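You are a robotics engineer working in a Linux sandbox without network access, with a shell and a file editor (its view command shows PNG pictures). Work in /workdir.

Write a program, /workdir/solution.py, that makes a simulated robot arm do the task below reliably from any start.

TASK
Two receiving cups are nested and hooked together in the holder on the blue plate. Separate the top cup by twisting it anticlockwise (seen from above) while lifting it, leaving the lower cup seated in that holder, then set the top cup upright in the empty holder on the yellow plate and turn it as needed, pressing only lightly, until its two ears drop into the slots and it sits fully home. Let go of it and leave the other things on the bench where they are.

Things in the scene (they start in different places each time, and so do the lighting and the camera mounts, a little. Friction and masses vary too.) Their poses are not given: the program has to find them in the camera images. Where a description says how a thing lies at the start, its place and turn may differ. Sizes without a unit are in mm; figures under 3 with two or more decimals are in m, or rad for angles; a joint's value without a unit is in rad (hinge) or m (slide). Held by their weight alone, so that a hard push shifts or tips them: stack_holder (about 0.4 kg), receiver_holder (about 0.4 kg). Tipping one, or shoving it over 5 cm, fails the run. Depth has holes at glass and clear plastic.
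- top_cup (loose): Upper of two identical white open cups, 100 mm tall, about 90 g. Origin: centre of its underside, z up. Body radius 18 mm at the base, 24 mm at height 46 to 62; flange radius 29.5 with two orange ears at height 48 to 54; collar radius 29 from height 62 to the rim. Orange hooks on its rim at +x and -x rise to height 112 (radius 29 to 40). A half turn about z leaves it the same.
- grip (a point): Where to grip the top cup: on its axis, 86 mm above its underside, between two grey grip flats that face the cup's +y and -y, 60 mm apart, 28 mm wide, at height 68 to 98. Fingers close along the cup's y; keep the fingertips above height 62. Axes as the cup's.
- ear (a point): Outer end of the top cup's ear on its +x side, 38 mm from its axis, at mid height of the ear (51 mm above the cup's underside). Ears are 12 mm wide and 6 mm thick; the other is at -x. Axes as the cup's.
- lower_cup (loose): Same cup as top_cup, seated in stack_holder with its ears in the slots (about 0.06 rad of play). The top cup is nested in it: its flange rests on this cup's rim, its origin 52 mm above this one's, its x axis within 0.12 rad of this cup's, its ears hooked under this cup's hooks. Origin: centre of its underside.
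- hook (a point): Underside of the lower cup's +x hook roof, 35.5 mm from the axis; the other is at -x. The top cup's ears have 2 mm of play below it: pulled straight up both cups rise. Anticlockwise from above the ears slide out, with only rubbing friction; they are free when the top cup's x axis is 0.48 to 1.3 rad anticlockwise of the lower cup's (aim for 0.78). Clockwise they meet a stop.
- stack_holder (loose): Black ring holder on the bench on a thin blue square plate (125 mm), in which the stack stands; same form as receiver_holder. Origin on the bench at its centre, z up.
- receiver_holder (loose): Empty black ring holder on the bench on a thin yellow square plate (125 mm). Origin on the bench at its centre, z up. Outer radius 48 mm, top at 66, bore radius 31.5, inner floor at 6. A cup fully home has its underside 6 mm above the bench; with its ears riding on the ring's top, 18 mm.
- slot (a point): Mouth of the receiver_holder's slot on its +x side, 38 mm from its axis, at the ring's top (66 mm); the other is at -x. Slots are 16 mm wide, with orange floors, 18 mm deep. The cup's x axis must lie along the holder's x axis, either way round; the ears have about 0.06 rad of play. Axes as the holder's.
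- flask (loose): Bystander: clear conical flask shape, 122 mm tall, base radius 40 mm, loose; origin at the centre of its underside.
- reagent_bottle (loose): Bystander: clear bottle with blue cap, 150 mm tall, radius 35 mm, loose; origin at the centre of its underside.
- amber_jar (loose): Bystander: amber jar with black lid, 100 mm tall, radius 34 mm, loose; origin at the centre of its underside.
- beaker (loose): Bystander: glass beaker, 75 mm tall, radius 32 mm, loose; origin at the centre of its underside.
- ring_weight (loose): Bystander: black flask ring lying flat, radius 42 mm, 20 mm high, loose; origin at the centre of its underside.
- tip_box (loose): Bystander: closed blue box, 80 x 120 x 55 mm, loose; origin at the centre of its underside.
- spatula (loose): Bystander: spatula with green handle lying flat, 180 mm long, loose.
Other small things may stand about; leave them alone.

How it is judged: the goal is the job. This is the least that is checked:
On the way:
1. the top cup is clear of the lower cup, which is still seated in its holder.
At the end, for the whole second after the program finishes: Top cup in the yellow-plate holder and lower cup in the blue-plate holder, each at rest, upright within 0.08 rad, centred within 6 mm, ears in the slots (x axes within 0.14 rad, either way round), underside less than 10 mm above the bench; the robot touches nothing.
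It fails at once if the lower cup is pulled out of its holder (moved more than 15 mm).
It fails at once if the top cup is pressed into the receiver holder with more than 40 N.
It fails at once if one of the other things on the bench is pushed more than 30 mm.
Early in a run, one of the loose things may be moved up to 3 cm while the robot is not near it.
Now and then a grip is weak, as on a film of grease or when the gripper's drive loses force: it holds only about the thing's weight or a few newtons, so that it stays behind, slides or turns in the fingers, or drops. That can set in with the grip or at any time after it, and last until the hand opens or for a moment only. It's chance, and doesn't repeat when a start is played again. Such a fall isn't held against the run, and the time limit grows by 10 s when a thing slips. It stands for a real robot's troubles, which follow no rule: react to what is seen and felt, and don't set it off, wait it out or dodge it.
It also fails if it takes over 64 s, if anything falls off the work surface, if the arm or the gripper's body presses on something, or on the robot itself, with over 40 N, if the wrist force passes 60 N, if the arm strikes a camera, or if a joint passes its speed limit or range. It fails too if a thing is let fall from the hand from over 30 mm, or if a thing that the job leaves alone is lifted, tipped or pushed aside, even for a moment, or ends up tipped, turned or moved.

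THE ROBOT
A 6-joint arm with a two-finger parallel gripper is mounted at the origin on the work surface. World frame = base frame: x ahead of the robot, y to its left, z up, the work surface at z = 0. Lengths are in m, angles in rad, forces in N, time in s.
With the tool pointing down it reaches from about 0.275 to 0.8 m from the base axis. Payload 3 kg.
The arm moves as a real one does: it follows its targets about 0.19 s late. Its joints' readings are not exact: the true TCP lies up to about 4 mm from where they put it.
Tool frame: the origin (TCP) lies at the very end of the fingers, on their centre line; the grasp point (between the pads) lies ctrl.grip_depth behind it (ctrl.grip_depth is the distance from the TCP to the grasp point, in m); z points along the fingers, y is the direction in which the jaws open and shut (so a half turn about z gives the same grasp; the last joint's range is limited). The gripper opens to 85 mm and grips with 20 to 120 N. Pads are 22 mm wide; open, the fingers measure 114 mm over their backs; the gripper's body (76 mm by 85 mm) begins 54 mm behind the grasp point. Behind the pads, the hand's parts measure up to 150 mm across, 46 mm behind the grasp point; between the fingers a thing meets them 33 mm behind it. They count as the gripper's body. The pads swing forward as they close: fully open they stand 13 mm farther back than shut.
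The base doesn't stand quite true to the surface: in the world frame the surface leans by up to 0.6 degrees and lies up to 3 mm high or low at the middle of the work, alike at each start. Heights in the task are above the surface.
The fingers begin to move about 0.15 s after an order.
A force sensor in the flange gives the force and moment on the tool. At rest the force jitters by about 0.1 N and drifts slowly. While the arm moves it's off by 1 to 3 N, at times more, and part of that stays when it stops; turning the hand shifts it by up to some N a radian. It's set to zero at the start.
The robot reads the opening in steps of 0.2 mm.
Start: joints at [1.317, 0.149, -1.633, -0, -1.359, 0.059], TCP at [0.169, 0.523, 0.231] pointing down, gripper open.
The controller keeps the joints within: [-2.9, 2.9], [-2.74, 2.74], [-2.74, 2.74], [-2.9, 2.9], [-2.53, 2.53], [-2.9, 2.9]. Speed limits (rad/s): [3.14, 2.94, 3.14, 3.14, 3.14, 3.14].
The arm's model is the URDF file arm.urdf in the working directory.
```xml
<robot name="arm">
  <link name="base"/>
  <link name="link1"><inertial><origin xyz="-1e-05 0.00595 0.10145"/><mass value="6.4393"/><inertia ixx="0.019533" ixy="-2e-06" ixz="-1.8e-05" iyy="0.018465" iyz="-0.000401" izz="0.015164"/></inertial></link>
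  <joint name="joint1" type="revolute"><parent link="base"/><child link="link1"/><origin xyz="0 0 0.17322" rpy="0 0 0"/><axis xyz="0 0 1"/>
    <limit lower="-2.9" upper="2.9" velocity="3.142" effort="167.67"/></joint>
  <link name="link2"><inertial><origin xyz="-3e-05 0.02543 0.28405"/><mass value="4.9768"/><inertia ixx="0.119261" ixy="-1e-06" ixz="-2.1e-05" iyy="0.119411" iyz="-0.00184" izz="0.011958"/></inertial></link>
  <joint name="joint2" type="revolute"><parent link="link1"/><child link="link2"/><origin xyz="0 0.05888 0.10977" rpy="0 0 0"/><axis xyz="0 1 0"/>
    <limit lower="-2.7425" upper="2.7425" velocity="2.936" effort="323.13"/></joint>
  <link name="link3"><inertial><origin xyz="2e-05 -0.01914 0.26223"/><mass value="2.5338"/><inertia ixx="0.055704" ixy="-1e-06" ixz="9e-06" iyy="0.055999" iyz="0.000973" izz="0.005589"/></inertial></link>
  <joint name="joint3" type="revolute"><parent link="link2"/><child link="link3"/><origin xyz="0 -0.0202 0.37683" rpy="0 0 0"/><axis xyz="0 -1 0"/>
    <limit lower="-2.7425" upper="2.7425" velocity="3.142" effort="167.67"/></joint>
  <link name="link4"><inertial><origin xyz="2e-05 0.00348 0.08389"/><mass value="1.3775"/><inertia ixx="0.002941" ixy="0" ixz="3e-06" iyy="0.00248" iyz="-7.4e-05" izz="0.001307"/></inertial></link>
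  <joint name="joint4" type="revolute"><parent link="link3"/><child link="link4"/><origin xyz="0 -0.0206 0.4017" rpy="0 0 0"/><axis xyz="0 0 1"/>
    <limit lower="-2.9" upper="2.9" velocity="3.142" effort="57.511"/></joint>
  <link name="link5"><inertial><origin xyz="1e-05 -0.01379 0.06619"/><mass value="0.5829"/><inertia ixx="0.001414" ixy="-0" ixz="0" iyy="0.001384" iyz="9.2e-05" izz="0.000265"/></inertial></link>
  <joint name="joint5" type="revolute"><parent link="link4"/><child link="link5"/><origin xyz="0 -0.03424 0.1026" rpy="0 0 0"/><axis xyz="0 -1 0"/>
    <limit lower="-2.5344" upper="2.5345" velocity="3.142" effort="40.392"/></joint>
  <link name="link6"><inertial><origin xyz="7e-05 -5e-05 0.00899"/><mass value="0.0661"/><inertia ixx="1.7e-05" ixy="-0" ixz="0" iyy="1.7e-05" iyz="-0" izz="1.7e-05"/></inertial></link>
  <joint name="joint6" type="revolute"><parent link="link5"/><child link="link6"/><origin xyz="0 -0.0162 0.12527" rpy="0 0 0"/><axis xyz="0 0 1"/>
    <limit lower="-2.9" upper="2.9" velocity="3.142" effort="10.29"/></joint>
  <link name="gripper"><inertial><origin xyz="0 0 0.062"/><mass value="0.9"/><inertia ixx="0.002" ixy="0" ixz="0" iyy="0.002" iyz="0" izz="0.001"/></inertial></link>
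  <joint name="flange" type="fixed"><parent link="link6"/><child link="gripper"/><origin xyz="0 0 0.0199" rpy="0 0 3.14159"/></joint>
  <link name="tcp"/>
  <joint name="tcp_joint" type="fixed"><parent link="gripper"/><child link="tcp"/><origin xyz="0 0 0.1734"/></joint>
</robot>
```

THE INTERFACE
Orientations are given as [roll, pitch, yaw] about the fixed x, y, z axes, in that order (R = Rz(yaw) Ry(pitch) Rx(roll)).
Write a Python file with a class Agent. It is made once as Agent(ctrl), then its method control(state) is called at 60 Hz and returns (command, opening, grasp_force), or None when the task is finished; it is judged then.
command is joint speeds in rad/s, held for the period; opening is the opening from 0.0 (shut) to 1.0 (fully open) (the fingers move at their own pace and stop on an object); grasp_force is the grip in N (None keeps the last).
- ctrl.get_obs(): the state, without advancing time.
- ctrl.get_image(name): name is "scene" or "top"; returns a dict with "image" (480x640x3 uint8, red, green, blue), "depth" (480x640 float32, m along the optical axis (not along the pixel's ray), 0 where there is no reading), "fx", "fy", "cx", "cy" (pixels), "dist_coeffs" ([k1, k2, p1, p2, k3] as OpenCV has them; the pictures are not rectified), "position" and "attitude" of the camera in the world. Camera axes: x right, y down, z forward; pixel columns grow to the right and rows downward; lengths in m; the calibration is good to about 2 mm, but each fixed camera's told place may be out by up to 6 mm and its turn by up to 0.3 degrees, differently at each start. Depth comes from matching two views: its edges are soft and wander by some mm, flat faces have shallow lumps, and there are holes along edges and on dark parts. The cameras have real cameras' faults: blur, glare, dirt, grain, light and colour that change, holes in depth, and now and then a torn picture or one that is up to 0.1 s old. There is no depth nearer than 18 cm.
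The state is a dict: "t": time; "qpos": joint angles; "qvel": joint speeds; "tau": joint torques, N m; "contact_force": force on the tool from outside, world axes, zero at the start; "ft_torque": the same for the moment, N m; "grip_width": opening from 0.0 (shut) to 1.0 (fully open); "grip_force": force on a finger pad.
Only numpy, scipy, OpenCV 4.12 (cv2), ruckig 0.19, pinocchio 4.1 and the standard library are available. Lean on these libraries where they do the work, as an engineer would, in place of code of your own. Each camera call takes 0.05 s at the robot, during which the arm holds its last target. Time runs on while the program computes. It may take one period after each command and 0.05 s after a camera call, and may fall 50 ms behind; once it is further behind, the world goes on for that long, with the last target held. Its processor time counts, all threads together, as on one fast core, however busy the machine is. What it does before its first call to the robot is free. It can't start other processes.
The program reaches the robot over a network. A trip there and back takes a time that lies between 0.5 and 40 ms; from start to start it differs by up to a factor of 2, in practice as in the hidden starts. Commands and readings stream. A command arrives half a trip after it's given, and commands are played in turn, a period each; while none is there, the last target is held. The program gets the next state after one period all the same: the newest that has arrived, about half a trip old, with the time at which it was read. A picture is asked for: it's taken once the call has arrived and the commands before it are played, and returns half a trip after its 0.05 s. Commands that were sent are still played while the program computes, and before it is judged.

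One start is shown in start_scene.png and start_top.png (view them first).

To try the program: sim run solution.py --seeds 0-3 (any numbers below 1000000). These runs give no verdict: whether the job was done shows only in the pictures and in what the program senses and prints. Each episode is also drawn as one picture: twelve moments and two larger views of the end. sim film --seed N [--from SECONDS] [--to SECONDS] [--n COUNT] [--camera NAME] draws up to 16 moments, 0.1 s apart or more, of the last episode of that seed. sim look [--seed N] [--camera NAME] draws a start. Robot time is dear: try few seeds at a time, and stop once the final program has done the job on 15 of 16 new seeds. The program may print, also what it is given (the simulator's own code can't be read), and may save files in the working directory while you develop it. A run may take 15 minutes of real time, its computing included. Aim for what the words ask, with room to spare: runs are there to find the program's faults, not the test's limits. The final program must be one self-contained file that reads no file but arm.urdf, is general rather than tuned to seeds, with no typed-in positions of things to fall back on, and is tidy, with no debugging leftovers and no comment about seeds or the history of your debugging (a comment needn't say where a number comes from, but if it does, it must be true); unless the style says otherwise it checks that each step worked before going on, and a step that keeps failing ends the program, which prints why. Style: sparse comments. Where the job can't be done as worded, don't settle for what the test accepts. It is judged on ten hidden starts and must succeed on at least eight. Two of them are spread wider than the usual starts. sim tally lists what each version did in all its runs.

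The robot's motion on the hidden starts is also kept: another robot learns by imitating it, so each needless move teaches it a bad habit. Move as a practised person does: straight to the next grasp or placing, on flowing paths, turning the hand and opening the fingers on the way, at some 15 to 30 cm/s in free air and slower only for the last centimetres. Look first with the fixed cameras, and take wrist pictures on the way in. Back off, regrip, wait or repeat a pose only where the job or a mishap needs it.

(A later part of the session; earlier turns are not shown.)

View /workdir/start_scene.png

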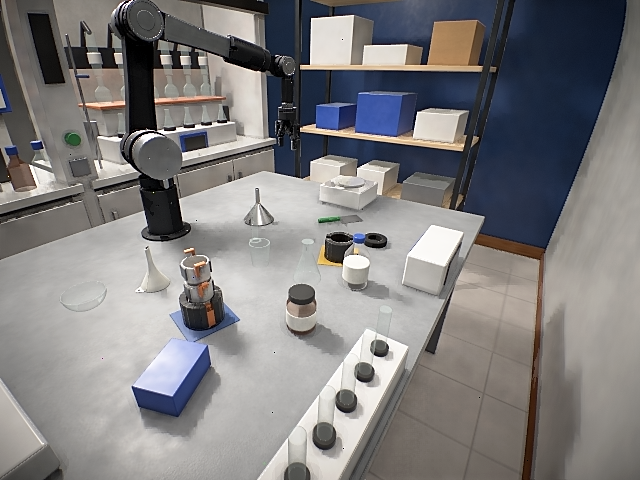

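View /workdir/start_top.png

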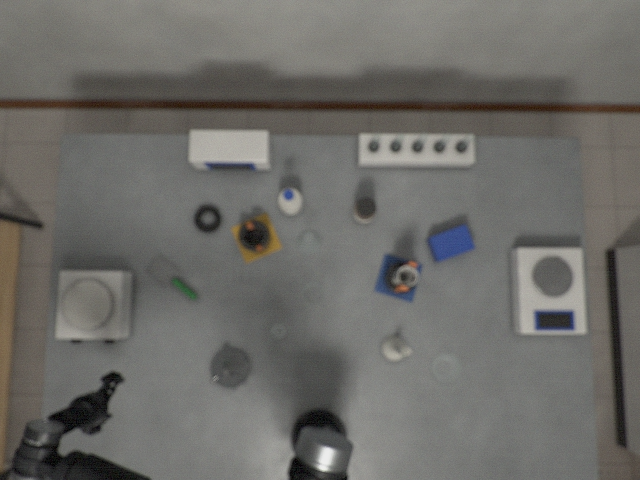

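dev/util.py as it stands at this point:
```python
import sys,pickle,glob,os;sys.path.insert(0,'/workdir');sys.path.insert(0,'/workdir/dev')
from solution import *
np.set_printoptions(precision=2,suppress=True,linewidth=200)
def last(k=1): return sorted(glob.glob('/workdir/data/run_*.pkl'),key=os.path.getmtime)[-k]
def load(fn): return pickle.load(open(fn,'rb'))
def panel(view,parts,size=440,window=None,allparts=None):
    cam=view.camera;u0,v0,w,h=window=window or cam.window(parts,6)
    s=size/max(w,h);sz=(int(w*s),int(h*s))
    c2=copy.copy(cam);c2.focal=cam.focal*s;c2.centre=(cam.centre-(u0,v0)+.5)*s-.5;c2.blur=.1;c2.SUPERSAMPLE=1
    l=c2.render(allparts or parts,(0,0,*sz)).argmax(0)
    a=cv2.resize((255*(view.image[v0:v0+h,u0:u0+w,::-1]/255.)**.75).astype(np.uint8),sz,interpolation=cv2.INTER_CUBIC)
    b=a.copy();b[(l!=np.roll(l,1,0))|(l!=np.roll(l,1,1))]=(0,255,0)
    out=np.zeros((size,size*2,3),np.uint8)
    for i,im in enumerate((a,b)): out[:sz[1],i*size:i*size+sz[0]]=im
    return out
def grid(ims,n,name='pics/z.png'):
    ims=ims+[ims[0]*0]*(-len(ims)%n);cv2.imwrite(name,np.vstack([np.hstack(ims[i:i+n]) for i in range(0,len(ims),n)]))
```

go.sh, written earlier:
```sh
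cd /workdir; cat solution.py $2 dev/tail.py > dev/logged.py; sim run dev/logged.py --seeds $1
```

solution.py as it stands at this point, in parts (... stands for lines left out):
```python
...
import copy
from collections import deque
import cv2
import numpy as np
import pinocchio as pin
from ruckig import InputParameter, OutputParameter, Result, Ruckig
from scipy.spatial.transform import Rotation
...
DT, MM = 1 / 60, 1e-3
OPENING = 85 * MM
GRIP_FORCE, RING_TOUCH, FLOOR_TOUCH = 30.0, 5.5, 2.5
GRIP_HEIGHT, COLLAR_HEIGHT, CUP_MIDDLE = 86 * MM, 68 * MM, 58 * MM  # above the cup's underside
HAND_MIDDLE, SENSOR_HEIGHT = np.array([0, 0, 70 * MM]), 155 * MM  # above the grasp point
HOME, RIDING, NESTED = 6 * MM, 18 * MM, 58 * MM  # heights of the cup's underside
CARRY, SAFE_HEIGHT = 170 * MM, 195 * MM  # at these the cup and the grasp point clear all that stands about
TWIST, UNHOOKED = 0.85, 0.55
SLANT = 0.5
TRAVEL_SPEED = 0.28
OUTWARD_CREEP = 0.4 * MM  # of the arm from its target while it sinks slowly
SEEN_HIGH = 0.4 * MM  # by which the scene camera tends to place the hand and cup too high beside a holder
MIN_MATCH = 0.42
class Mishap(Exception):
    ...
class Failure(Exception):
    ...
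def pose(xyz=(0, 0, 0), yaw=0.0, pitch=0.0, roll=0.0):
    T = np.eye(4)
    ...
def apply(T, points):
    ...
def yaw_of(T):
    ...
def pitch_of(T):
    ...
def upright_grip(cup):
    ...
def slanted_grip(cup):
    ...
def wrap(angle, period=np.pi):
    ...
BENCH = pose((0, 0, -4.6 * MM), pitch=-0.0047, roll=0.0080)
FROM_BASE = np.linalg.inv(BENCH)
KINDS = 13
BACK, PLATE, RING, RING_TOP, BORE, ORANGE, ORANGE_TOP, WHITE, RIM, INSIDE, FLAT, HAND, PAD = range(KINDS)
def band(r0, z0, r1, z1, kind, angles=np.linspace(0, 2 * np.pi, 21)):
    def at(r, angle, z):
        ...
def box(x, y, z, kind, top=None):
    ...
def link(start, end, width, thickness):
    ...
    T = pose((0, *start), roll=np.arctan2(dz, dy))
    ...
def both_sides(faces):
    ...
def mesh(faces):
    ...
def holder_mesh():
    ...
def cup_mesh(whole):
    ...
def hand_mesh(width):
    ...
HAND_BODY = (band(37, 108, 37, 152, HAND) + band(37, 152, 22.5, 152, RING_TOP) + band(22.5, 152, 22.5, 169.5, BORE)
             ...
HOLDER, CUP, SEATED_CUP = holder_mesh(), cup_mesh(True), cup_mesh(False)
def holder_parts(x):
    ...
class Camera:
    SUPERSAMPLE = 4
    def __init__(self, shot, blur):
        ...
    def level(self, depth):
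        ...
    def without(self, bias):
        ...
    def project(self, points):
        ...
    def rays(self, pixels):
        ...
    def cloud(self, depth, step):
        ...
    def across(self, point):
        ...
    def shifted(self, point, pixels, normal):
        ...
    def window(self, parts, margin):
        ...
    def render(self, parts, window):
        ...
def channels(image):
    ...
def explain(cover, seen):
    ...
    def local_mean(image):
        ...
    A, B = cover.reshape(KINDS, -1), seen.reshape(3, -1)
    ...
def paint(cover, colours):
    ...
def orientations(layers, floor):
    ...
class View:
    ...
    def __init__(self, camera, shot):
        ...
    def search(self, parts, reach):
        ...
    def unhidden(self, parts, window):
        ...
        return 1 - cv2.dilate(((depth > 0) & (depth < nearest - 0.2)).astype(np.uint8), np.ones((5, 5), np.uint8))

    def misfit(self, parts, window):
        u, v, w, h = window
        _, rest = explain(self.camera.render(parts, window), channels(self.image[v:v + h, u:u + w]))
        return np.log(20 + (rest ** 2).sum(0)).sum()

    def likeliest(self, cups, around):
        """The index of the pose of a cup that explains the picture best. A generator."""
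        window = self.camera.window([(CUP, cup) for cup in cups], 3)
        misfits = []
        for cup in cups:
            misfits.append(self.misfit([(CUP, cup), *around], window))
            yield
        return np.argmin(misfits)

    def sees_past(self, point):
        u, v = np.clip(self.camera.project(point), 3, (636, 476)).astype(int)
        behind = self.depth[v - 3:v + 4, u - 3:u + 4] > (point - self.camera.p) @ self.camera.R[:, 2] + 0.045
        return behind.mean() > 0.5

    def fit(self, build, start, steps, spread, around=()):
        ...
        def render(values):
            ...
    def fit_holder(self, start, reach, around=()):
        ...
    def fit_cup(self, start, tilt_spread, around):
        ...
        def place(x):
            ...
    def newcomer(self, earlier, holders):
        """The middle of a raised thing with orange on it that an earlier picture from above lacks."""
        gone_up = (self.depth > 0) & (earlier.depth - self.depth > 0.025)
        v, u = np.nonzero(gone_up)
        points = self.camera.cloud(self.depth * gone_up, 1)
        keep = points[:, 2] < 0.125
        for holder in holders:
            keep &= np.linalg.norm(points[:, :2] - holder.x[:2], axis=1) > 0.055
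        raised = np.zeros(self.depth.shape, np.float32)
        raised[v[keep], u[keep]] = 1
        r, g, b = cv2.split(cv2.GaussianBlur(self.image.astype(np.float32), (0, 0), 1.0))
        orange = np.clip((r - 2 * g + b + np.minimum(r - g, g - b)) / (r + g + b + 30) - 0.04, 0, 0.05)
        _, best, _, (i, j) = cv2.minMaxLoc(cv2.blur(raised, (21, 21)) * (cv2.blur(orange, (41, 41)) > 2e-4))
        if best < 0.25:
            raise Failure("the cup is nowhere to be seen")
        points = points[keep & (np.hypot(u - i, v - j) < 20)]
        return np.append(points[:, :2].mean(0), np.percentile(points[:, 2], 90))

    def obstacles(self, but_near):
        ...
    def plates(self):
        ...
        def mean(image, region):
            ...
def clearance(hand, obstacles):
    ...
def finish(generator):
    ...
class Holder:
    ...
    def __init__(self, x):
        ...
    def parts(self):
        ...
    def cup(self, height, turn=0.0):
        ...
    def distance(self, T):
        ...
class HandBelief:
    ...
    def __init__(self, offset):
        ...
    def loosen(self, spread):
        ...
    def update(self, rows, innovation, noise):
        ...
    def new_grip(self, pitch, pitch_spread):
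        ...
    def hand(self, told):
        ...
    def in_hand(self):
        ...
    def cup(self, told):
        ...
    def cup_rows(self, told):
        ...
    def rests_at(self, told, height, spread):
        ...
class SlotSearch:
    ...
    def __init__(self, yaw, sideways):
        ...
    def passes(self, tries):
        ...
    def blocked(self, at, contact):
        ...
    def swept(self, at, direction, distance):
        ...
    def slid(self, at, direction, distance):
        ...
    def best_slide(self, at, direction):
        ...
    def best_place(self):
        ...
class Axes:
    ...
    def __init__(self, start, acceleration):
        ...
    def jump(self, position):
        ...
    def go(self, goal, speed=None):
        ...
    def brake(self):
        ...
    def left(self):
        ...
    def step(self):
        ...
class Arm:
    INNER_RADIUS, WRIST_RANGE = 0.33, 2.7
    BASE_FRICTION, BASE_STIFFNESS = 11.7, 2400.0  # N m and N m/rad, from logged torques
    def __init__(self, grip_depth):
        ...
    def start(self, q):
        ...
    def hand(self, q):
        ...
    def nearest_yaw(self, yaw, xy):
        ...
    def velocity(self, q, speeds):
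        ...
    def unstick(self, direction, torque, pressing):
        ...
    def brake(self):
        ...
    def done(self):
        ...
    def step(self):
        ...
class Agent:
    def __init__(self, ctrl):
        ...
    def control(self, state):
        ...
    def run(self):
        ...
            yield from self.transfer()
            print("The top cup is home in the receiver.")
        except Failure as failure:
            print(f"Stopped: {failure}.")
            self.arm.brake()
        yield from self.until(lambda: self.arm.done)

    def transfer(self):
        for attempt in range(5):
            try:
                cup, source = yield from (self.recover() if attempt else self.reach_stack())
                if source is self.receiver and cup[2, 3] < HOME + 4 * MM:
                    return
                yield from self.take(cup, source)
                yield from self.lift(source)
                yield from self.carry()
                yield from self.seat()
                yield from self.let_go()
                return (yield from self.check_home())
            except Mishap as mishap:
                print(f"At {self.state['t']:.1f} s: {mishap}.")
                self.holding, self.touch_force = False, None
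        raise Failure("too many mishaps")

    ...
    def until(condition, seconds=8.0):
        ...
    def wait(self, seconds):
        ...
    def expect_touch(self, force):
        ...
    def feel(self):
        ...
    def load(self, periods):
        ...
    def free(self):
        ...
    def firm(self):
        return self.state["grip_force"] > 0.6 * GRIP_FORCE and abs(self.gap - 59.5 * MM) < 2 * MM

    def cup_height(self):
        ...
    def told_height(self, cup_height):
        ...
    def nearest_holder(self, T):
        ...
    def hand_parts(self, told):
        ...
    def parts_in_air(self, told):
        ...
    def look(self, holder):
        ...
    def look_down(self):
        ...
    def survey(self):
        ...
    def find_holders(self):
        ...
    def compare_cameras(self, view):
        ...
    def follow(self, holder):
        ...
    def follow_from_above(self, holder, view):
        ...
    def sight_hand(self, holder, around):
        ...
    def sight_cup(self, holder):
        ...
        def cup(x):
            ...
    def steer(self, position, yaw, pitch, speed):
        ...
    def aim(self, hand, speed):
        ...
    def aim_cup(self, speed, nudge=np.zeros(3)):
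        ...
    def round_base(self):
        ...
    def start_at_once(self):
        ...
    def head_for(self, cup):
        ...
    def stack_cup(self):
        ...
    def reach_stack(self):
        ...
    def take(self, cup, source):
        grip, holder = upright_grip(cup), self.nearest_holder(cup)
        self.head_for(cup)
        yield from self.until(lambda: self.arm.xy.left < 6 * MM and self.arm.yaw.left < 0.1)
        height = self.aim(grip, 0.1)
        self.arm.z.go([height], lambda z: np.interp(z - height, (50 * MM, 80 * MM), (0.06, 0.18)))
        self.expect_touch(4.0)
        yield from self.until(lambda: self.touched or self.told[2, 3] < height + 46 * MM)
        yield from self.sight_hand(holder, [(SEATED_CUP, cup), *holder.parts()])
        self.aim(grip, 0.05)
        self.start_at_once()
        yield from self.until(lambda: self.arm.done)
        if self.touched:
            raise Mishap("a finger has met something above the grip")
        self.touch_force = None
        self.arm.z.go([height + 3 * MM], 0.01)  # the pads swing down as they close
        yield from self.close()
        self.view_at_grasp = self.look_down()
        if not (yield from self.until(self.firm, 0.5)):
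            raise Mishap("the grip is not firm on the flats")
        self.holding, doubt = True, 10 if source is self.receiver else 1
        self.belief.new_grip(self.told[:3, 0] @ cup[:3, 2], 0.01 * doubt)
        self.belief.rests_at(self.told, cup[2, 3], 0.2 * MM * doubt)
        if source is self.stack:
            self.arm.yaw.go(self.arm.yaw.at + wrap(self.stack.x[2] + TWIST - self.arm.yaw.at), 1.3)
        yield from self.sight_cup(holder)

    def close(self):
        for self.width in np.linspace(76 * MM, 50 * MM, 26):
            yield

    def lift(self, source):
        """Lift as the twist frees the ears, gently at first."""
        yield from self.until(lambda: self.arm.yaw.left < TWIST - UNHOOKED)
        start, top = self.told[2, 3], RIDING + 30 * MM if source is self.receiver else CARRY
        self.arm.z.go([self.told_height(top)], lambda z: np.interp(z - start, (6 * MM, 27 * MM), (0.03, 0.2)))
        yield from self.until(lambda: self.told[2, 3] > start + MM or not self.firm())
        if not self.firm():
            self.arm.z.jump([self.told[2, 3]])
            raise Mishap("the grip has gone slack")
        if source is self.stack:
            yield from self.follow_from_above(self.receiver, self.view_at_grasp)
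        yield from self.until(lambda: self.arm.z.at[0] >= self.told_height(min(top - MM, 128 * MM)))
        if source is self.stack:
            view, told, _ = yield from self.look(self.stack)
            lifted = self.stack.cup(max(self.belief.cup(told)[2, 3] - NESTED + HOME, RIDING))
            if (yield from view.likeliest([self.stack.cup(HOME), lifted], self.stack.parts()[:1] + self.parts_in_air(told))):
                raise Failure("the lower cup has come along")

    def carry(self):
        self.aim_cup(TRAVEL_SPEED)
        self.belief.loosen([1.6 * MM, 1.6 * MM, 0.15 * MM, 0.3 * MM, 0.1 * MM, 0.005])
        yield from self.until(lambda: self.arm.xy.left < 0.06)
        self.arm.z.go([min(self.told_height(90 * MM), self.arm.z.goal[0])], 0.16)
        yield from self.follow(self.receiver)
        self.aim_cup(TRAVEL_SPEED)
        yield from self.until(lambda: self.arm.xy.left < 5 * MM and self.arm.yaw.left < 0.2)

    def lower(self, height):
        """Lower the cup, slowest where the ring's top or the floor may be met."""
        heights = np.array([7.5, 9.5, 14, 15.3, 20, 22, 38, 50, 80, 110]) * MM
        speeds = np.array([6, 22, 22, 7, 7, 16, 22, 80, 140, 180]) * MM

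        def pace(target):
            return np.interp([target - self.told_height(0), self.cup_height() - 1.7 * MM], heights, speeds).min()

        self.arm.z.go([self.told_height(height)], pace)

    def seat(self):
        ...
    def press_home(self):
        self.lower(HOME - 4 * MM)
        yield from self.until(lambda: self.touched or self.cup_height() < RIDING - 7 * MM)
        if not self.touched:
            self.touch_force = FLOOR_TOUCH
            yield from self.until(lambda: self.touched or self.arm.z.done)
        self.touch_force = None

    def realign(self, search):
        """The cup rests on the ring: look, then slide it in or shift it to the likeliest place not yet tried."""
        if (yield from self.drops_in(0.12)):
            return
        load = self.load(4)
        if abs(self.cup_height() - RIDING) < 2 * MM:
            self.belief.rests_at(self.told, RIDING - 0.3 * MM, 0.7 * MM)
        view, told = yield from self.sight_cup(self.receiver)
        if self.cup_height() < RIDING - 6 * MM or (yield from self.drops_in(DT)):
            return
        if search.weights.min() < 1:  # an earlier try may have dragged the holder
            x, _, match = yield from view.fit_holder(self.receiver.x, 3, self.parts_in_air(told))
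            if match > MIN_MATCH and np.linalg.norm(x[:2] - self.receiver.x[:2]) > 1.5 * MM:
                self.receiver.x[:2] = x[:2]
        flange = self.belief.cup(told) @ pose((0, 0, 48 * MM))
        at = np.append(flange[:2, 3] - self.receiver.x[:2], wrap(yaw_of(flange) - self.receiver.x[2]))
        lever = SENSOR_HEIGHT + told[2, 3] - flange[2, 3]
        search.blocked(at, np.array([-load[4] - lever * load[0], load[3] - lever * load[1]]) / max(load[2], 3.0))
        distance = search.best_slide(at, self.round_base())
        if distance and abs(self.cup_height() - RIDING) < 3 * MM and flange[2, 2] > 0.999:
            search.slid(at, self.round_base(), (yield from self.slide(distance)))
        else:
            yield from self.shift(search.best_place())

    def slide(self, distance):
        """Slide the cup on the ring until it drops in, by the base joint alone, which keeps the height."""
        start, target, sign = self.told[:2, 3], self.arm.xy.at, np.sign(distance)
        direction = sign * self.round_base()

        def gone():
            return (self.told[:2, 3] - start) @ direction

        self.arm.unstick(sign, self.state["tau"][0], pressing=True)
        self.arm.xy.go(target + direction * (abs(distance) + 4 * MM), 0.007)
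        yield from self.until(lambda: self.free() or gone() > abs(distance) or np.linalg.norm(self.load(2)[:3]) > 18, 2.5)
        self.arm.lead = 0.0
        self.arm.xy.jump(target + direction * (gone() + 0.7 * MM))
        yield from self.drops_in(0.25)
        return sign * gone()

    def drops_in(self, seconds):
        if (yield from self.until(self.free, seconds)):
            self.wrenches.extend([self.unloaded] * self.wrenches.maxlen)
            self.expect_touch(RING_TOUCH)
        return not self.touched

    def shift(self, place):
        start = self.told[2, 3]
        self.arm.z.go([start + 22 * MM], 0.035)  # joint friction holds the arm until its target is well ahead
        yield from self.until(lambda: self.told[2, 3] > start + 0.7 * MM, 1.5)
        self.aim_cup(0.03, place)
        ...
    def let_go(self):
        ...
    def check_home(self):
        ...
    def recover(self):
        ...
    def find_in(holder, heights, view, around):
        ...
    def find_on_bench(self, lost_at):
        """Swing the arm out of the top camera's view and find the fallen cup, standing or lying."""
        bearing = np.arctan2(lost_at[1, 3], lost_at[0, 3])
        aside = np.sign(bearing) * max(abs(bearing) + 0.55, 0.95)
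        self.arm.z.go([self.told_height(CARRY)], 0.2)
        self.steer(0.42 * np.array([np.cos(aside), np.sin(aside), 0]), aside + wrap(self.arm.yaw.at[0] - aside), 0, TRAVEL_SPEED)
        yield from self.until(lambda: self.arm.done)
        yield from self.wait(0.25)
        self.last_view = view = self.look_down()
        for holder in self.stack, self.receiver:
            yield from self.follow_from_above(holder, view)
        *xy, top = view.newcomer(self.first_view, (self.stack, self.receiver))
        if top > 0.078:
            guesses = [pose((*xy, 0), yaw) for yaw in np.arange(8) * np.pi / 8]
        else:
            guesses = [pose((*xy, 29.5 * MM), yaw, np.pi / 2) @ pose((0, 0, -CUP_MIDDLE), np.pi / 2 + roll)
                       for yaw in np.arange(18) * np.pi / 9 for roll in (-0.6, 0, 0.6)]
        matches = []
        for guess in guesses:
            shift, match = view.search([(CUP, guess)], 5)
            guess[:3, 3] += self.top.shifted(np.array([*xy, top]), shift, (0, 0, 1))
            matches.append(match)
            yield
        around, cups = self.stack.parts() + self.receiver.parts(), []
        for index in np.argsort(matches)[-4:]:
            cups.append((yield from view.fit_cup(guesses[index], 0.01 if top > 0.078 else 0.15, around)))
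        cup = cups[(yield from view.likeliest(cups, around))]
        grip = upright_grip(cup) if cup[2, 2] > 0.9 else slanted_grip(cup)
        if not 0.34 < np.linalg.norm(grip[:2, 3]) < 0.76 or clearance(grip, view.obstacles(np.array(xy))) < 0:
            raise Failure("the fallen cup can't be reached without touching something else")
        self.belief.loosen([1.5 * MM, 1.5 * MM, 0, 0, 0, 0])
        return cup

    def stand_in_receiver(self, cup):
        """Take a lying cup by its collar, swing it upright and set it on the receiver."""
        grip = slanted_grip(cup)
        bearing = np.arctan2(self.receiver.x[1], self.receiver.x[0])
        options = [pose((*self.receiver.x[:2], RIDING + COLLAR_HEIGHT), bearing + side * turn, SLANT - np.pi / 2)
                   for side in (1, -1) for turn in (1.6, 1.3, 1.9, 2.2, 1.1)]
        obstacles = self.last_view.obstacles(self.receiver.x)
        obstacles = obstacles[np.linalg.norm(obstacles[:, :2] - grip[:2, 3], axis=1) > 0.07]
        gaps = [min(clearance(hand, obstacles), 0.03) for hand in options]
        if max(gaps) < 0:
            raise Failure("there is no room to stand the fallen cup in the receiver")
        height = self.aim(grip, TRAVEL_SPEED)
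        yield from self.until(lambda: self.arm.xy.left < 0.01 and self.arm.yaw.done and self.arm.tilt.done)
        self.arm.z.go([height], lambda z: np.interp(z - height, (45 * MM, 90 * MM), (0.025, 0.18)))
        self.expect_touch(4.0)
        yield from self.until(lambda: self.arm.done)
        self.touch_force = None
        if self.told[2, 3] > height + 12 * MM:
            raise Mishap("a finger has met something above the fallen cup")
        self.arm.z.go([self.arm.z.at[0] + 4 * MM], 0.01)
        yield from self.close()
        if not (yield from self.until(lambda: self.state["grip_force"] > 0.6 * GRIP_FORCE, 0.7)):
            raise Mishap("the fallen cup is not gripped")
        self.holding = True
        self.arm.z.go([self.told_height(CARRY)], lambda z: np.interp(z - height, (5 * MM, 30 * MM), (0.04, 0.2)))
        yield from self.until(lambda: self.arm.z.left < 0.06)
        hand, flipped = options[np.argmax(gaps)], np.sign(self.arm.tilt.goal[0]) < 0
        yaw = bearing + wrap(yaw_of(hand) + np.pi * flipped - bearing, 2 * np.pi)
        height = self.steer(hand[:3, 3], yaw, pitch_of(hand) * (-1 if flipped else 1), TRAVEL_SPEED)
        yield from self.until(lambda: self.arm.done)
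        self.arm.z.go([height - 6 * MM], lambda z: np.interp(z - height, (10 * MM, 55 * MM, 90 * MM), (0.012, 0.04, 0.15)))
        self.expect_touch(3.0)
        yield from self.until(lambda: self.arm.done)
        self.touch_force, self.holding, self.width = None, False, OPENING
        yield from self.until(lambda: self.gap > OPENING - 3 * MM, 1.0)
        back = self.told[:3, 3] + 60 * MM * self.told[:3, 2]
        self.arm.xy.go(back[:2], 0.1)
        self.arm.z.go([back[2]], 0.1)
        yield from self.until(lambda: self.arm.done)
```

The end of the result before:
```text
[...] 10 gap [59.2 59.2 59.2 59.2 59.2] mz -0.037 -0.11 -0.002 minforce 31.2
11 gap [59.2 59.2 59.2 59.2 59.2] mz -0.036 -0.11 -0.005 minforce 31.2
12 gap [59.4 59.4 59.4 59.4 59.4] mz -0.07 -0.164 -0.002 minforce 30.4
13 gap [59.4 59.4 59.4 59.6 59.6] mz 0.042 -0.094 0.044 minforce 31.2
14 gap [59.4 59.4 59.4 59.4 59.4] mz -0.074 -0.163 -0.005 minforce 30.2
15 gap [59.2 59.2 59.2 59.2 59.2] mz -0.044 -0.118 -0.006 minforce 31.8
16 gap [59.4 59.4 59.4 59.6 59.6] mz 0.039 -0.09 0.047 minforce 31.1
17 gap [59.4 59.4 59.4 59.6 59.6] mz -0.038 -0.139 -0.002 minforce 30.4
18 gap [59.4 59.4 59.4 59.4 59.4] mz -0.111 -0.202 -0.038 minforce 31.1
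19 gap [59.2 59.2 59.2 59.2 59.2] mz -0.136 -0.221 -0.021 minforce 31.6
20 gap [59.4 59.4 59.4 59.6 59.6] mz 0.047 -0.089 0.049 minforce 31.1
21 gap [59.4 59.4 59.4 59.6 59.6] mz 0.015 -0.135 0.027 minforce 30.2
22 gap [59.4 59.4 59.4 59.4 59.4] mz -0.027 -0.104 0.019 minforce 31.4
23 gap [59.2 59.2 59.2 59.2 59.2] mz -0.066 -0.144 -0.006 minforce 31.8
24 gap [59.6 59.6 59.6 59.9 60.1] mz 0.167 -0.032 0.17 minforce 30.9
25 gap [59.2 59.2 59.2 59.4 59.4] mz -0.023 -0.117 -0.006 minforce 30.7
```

```bash
cd /workdir && python3 - <<'E'
s=open('solution.py').read()
s=s.replace("abs(self.gap - 59.5 * MM) < 2 * MM","abs(self.gap - 59.7 * MM) < 1.3 * MM")
old=s[s.index("        self.touch_force = None\n        self.arm.z.go([height + 3 * MM], 0.01)"):s.index("    def carry(self):")]
new='''        self.touch_force = None
        yield from self.grip(cup, source)
        if source is self.stack:
            self.arm.yaw.go(self.arm.yaw.at + wrap(self.stack.x[2] + TWIST - self.arm.yaw.at), 1.3)
        yield from self.sight_cup(holder)

    def close(self):
        self.arm.z.go(self.arm.z.at + 3 * MM, 0.01)  # the pads swing down as they close
        for self.width in np.linspace(76 * MM, 50 * MM, 26):
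            yield

    def grip(self, cup, source):
        yield from self.close()
        self.view_at_grasp = self.look_down()
        if not (yield from self.until(self.firm, 0.5)):
            raise Mishap("the grip is not firm on the flats")
        self.holding, doubt = True, 10 if source is self.receiver else 1
        self.belief.new_grip(self.told[:3, 0] @ cup[:3, 2], 0.01 * doubt)
        self.belief.rests_at(self.told, cup[2, 3], 0.2 * MM * doubt)

    def regrip(self, cup, source):
        print("The grip has gone slack; gripping again.")
        self.arm.z.jump([self.told[2, 3]])
        yield from self.until(lambda: abs(wrap(yaw_of(self.told) - self.arm.yaw.goal[0])) < 0.05)
        self.holding, self.width = False, 76 * MM
        yield from self.until(lambda: self.gap > 64 * MM, 1.0)
        yield from self.grip(cup, source)

    def lift(self, cup, source):
        """Lift as the twist frees the ears, gently at first."""
        yield from self.until(lambda: self.arm.yaw.left < TWIST - UNHOOKED)
        start, top = self.told[2, 3], RIDING + 30 * MM if source is self.receiver else CARRY
        for regrips_left in 2, 1, 0:
            self.arm.z.go([self.told_height(top)], lambda z: np.interp(z - start, (6 * MM, 27 * MM), (0.03, 0.2)))
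            yield from self.until(lambda: self.told[2, 3] > start + MM or not self.firm())
            if self.firm():
                break
            if not regrips_left:
                raise Mishap("the grip keeps going slack")
            yield from self.regrip(cup, source)
        if source is self.stack:
            yield from self.follow_from_above(self.receiver, self.view_at_grasp)
        yield from self.until(lambda: self.arm.z.at[0] >= self.told_height(min(top - MM, 128 * MM)))
        if source is self.stack:
            yield from self.check_lower_cup()

    def check_lower_cup(self):
        view, told, _ = yield from self.look(self.stack)
        lifted = self.stack.cup(max(self.belief.cup(told)[2, 3] - NESTED + HOME, RIDING))
        around = self.stack.parts()[:1] + self.parts_in_air(told)
        if (yield from view.likeliest([self.stack.cup(HOME), lifted], around)):
            raise Failure("the lower cup has come along")

'''
s=s.replace(old,new)
s=s.replace("yield from self.lift(source)","yield from self.lift(cup, source)")
s=s.replace("""        self.arm.z.go([self.arm.z.at[0] + 4 * MM], 0.01)
        yield from self.close()""","""        yield from self.close()""")
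open('solution.py','w').write(s)
E
cat > dev/tc.py <<'E'


_P=Agent
class Agent(_P):
    # staged mishap: the cup ends up on the bench; PITCH 0 upright, else it topples
    first=True;faked=0
    def firm(self):
        if self.faked==0 and self.tag()=='lift': self.faked=1
        if self.faked==1: return False
        return super().firm()
    def regrip(self,c,s):
        self.faked=2
        yield from super().regrip(c,s)
    def carry(self):
        if not self.first: return (yield from super().carry())
        self.first=False
        ob=self.first_view.obstacles(np.array([9.,9]))[::3]
        ob=ob[np.hypot(*ob[:,:2].T)<.85]
        mid=(self.stack.x[:2]+self.receiver.x[:2])/2
        C=[np.array([x,y]) for x in np.arange(.35,.7,.02) for y in np.arange(-.3,.3,.02) if .4<np.hypot(x,y)<.68]
        sc=[]
        for i,c in enumerate(C):
            sc.append(min(np.linalg.norm(ob[:,:2]-c,axis=1).min(),np.linalg.norm(c-self.receiver.x[:2])-.06,.13)-.08*np.linalg.norm(c-mid))
            if i%20==0: yield
        c=C[np.argmax(sc)];print('  spot',c.round(3),max(sc))
        yaw=self.arm.yaw.at[0]
        self.steer(np.r_[c,0],yaw,PITCH,.25)
        yield from self.until(lambda:self.arm.done)
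        cup=self.belief.cup(self.told);low=cup[2,3]-18*MM*abs(np.sin(PITCH))
        zt=self.told[2,3]-low
        self.arm.z.go([zt-3*MM],lambda z:np.interp(z-zt,(.008,.06),(.01,.12)));self.expect_touch(3.0)
        yield from self.until(lambda:self.arm.done)
        cup=self.belief.cup(self.told);print('  left at',cup[:3,3].round(4),'yaw %.2f'%yaw_of(cup))
        self.holding,self.width,self.touch_force=False,OPENING,None
        yield from self.wait(1.0)
        self.arm.z.go([self.told_height(CARRY)],.2)
        yield from self.until(lambda:self.arm.done)
        raise Mishap('staged drop')
    def find_on_bench(self,at):
        c=yield from super().find_on_bench(at)
        print('  t %.1f on bench'%self.state['t'],c[:3,3].round(4),'yaw %.2f'%yaw_of(c),'z axis',c[:3,2].round(2),'x axis',c[:3,0].round(2));self.ev.append(dict(cup=c))
        return c
    def recover(self):
        c,h=yield from super().recover()
        print('  found',c[:3,3].round(4),'yaw %.2f'%yaw_of(c),'z axis',c[:3,2].round(2),None if h is None else h.x.round(3))
        return c,h
E
(cat dev/tc.py; echo "PITCH=0.0") > dev/tc0.py; (cat dev/tc.py; echo "PITCH=0.85") > dev/tc1.py
export OMP_NUM_THREADS=1 OPENBLAS_NUM_THREADS=1
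bash dev/go.sh 24 dev/tc0.py
```

```text
seed 24: ran (65.09 s, 0.51 s of it while the program computed)
  peaks (forces smoothed over 0.04 s; joint_speed as a share of its limit): {'wrist_N': 16.25, 'joint_speed': 0.64}
  printed:
    The grip has gone slack; gripping again.
      spot [0.63 0.22] 0.11445119266532375
      touch t 13.07 cup z 0.2 [0.6367 0.2175 0.0875]
      left at [0.6307 0.2198 0.0001] yaw 0.86
    At 15.3 s: staged drop.
      t 20.4 on bench [0.7    0.2262 0.0314] yaw 3.11 z axis [-1.    0.   -0.03] x axis [ 0.02 -0.68 -0.73]
      touch t 24.19 cup z -7.6 [0.6389 0.2242 0.0689]
    At 24.2 s: a finger has met something above the fallen cup.
      t 30.4 on bench [0.6128 0.2082 0.0258] yaw 1.32 z axis [0.78 0.62 0.06] x axis [-0.62  0.78 -0.08]
    At 36.9 s: the fallen cup is not gripped.
      t 43.8 on bench [0.6129 0.2087 0.0258] yaw 0.91 z axis [0.81 0.58 0.06] x axis [-0.56  0.8  -0.21]
    At 50.3 s: the fallen cup is not gripped.
      t 57.2 on bench [0.6128 0.2091 0.0254] yaw 1.16 z axis [0.79 0.61 0.07] x axis [-0.6   0.79 -0.12]
    At 63.7 s: the fallen cup is not gripped.
    Stopped: too many mishaps.
      /workdir/data/run_220702142023.pkl stack [ 0.579 -0.106  0.152  0.026] recv [ 0.431  0.254 -0.574] bias [1.5 0.6] [0.4 2.7] match 0.82 0.91 cpu>16ms 15
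seed 24 drawn, picture: /workdir/pics/film_53_24.png
1 run
```

View /workdir/pics/film_53_24.png

```bash
cd /workdir && export OMP_NUM_THREADS=1 OPENBLAS_NUM_THREADS=1; cat > dev/ob.py <<'E'
import sys;sys.path.insert(0,'dev')
from util import *
D=load(sys.argv[1]);S=D['shots']
tops=[s for s in S if s['name']=='top'];cam=Camera(tops[0],1.6)
cups=[e['cup'] for e in D['ev'] if 'cup' in e]
ims=[]
for s,c in zip([s for s in tops if s['tag']=='find_on_bench'],cups):
    v=View(cam,s);u,w=cam.project(c[:3,3]).astype(int);win=(u-45,w-45,90,90)
    p=panel(v,[(CUP,c)],window=win)
    pts=cam.cloud(np.where(s['depth']>0,s['depth'],1e-3),1)[:,2].reshape(480,640)[win[1]:win[1]+90,win[0]:win[0]+90]
    d=cv2.applyColorMap(cv2.resize((pts/.13*255).clip(0,255).astype(np.uint8),(440,440),interpolation=0),cv2.COLORMAP_JET)
    ims.append(np.hstack([p,d]))
grid(ims[:3],1)
print([(s['name'],s['tag'],round(s['t'],1)) for s in S])
E
python3 dev/ob.py data/run_220702142023.pkl
```

View /workdir/pics/z.png

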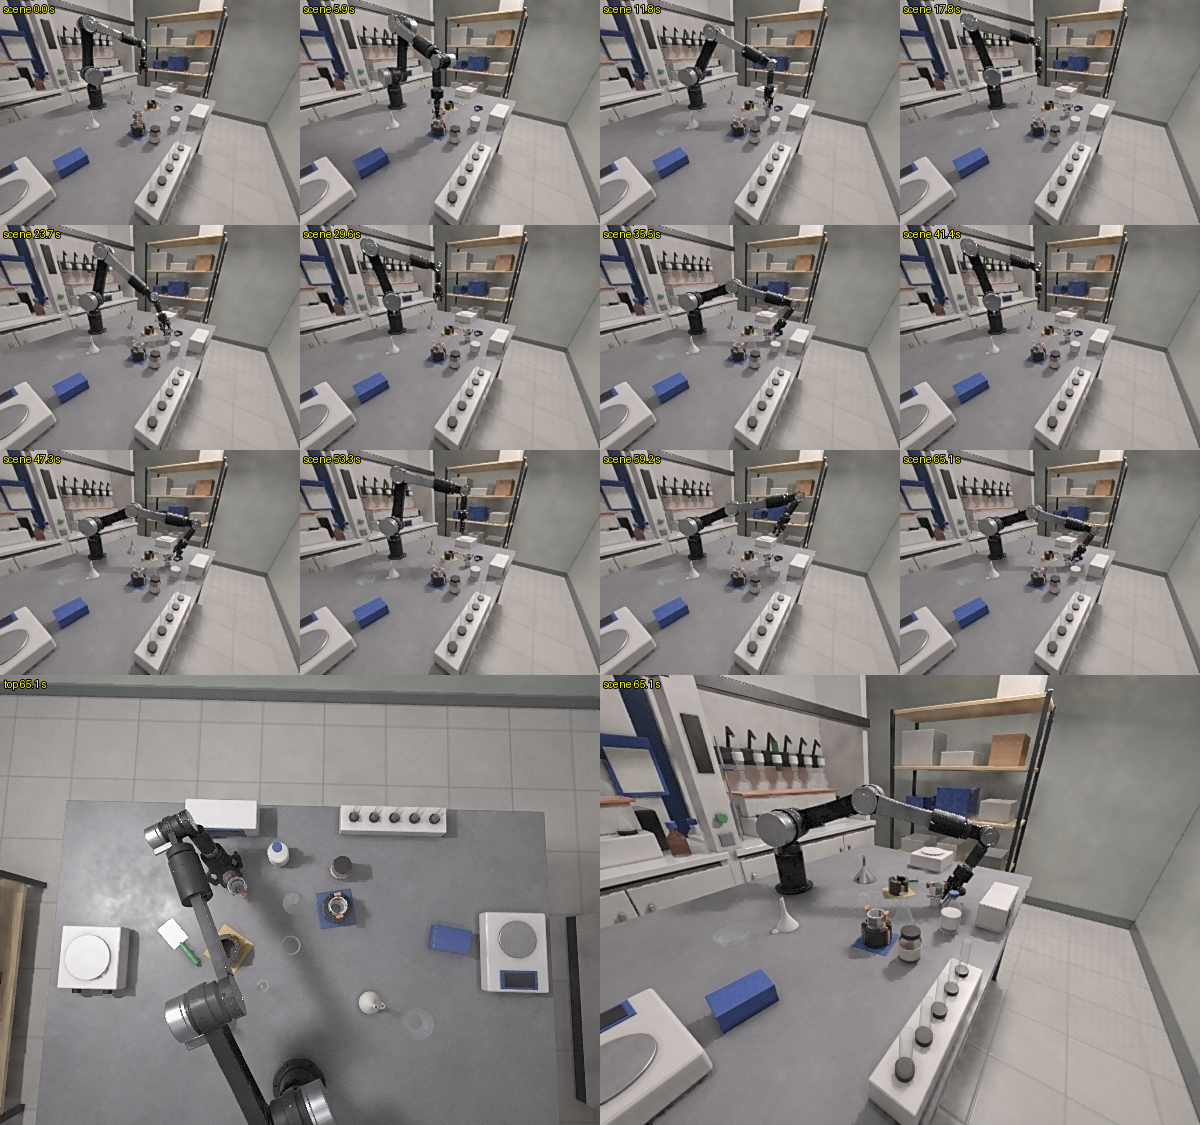

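```text
[('top', '', 0.0), ('scene', '', 0.0), ('scene', 'reach_stack', 2.9), ('scene', 'take', 3.8), ('top', 'close', 5.0), ('scene', 'grip', 5.0), ('top', 'close', 6.8), ('scene', 'lift', 7.6), ('scene', 'recover', 15.7), ('top', 'find_on_bench', 17.9), ('scene', 'recover', 25.7), ('top', 'find_on_bench', 27.9), ('scene', 'recover', 39.0), ('top', 'find_on_bench', 41.3), ('scene', 'recover', 52.3), ('top', 'find_on_bench', 54.6)]
```

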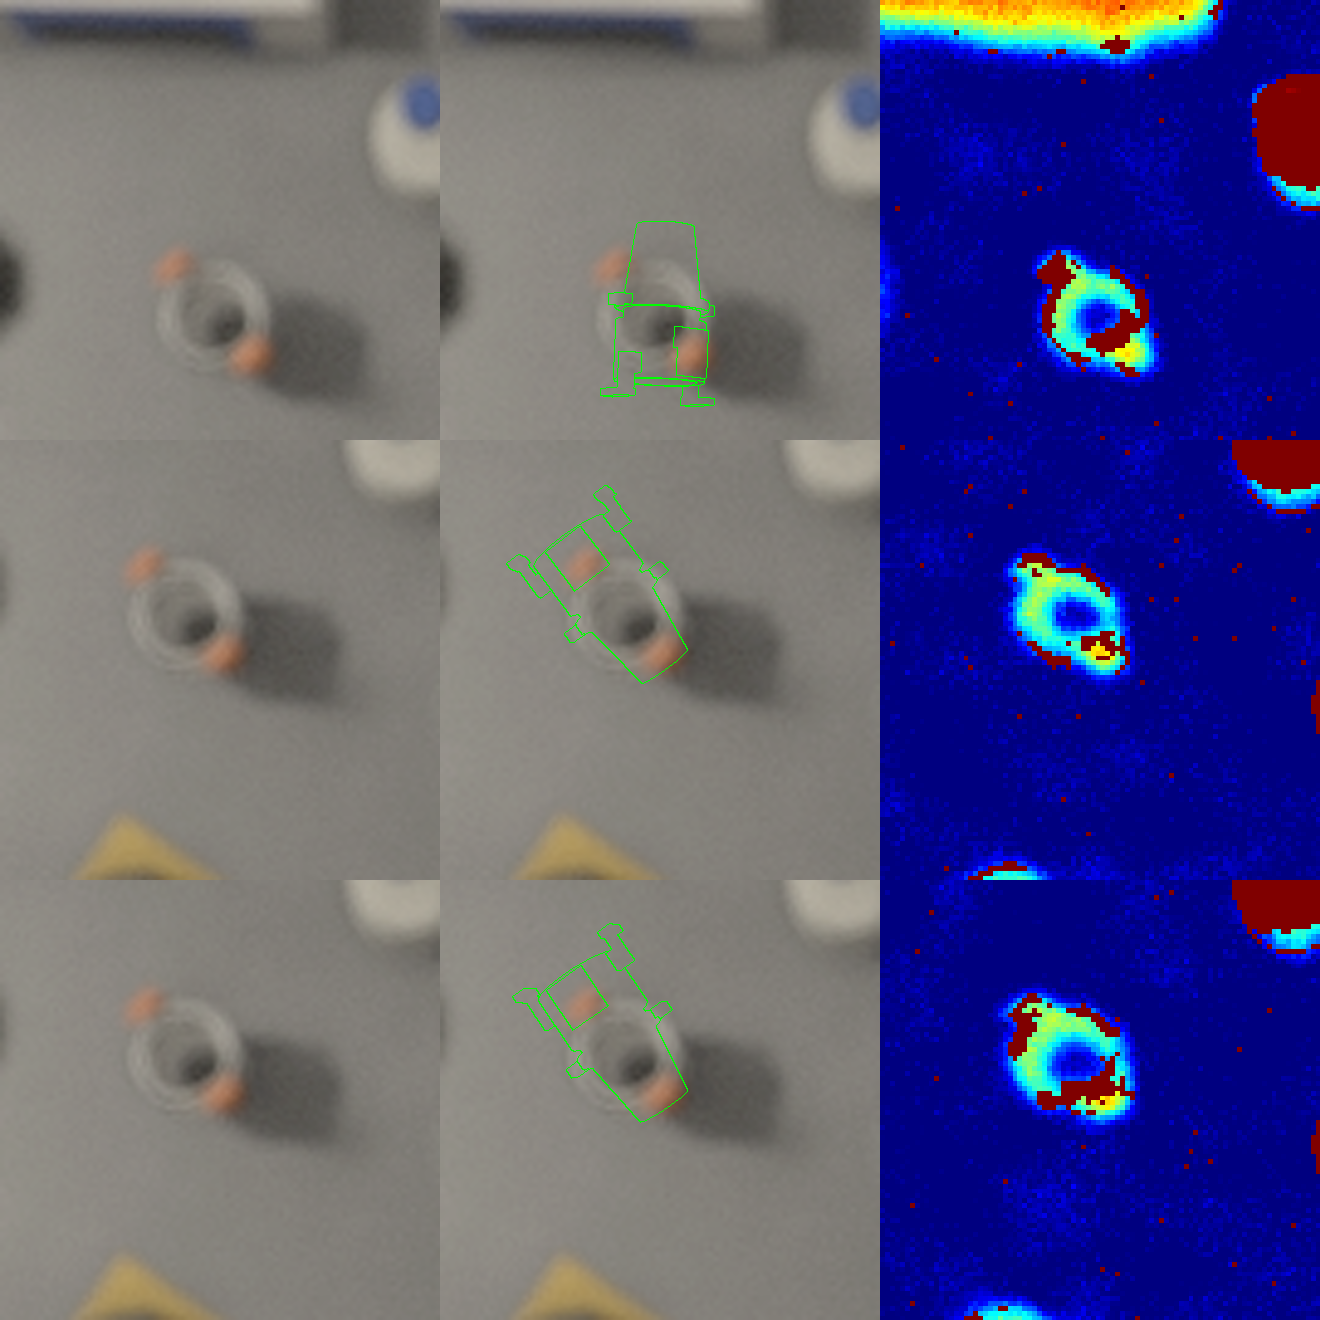

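```bash
cd /workdir && python3 - <<'E'
s=open('solution.py').read()
old=s[s.index("    def likeliest(self, cups, around):"):s.index("    def sees_past(self, point):")]
new='''    def misfits(self, cups, around):
        """How badly each pose of a cup explains the picture. A generator."""
        window = self.camera.window([(CUP, cup) for cup in cups], 3)
        misfits = []
        for cup in cups:
            misfits.append(self.misfit([(CUP, cup), *around], window))
            yield
        return np.array(misfits)

    def likeliest(self, cups, around):
        return np.argmin((yield from self.misfits(cups, around)))

'''
s=s.replace(old,new)
s=s.replace("""        points = points[keep & (np.hypot(u - i, v - j) < 20)]
        return np.append(points[:, :2].mean(0), np.percentile(points[:, 2], 90))
""","""        return points[keep & (np.hypot(u - i, v - j) < 20)].mean(0)

    def fit_best_cups(self, guesses, count, tilt_spread, around):
        \"\"\"Refine those rough poses of a cup whose edges match best. A generator.\"\"\"
        placed, matches, cups = [], [], []
        for guess in guesses:
            shift, match = self.search([(CUP, guess)], 5)
            placed.append(pose(self.camera.shifted(guess[:3, 3], shift, (0, 0, 1))) @ guess)
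            matches.append(match)
            yield
        for index in np.argsort(matches)[-count:]:
            cups.append((yield from self.fit_cup(placed[index], tilt_spread, around)))
        return cups
""")
old=s[s.index("        *xy, top = view.newcomer("):s.index("        grip = upright_grip(cup) if cup[2, 2] > 0.9 else slanted_grip(cup)")]
new='''        xy = view.newcomer(self.first_view, (self.stack, self.receiver))[:2]
        standing = [pose((*xy, 0), yaw) for yaw in np.arange(8) * np.pi / 8]
        lying = [pose((*xy, 29.5 * MM), yaw, np.pi / 2) @ pose((0, 0, -CUP_MIDDLE), np.pi / 2 + roll)
                 for yaw in np.arange(18) * np.pi / 9 for roll in (-0.6, 0, 0.6)]
        around = self.stack.parts() + self.receiver.parts()
        cups = yield from view.fit_best_cups(standing, 2, 0.01, around)
        cups += yield from view.fit_best_cups(lying, 4, 0.15, around)
        side_view, _, _ = yield from self.look(self.nearest_holder(cups[0]))
        cup = cups[np.argmin((yield from view.misfits(cups, around)) + (yield from side_view.misfits(cups, around)))]
'''
s=s.replace(old,new).replace("view.obstacles(np.array(xy))","view.obstacles(xy)")
open('solution.py','w').write(s)
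E
cat >> dev/tc.py <<'E'
    def transfer(self):
        g=super().transfer()
        try:
            while True:
                if self.state['t']>LIMIT: raise Failure('test time over')
                try: yield
                except Mishap as m: g.throw(m)
                else: next(g)
        except StopIteration: return
LIMIT=50
E
python3 - <<'E'
s=open('/workdir/dev/tc.py').read()
i=s.index("    def transfer(self):")
s=s[:i]+'''    n=0
    def stand_in_receiver(self,cup):
        self.n+=1
        if self.n>1: raise Failure('test over')
        yield from super().stand_in_receiver(cup)
'''
s=s.replace("first=True;faked=0","first=True;faked=2")
open('/workdir/dev/tc.py','w').write(s)
E
(cat dev/tc.py; echo "PITCH=0.0") > dev/tc0.py; (cat dev/tc.py; echo "PITCH=0.85") > dev/tc1.py
export OMP_NUM_THREADS=1 OPENBLAS_NUM_THREADS=1
bash dev/go.sh 24 dev/tc1.py
```

```text
seed 24: stopped at 28.63 s: the arm or the gripper's body pressed on something with over 40 N (arm upper on table_c0) (28.63 s, 0.16 s of it while the program computed)
  peaks (forces smoothed over 0.04 s; joint_speed as a share of its limit): {'wrist_N': 15.64, 'joint_speed': 0.74}
  printed:
      spot [0.63 0.22] 0.11445230565232112
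      touch t 12.06 cup z 13.7 [0.6356 0.2173 0.0726]
      left at [0.5872 0.1705 0.0136] yaw 0.86
    At 14.4 s: staged drop.
      t 20.4 on bench [0.6043 0.184  0.0145] yaw 2.24 z axis [0.54 0.8  0.26] x axis [-0.81  0.58 -0.08]
      touch t 25.40 cup z -38.2 [0.6477 0.2353 0.0394]
seed 24 drawn, picture: /workdir/pics/film_54_24.png
1 run
```

View /workdir/pics/film_54_24.png

```bash
cd /workdir && ls -lt data | head -3; sim film --seed 24 --from 23 --to 28.6 --n 12
```

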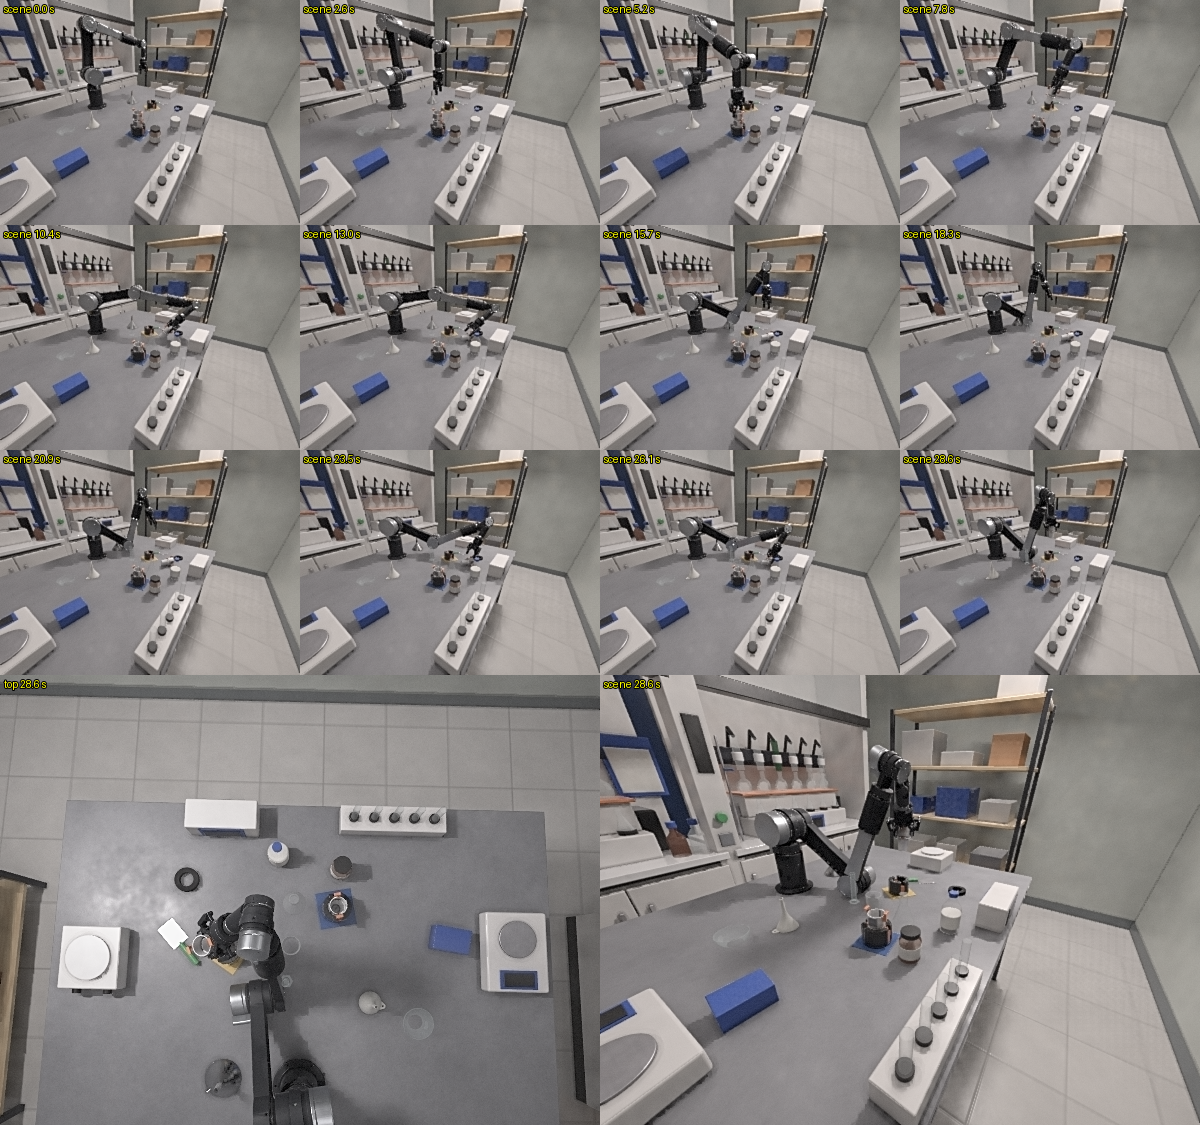

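```text
total 1143532
-rw-r--r-- 1 agent agent  37438775 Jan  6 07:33 run_220702142023.pkl
-rw-r--r-- 1 agent agent  55162844 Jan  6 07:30 run_220533614755.pkl
picture: /workdir/pics/part_1_24.png
```

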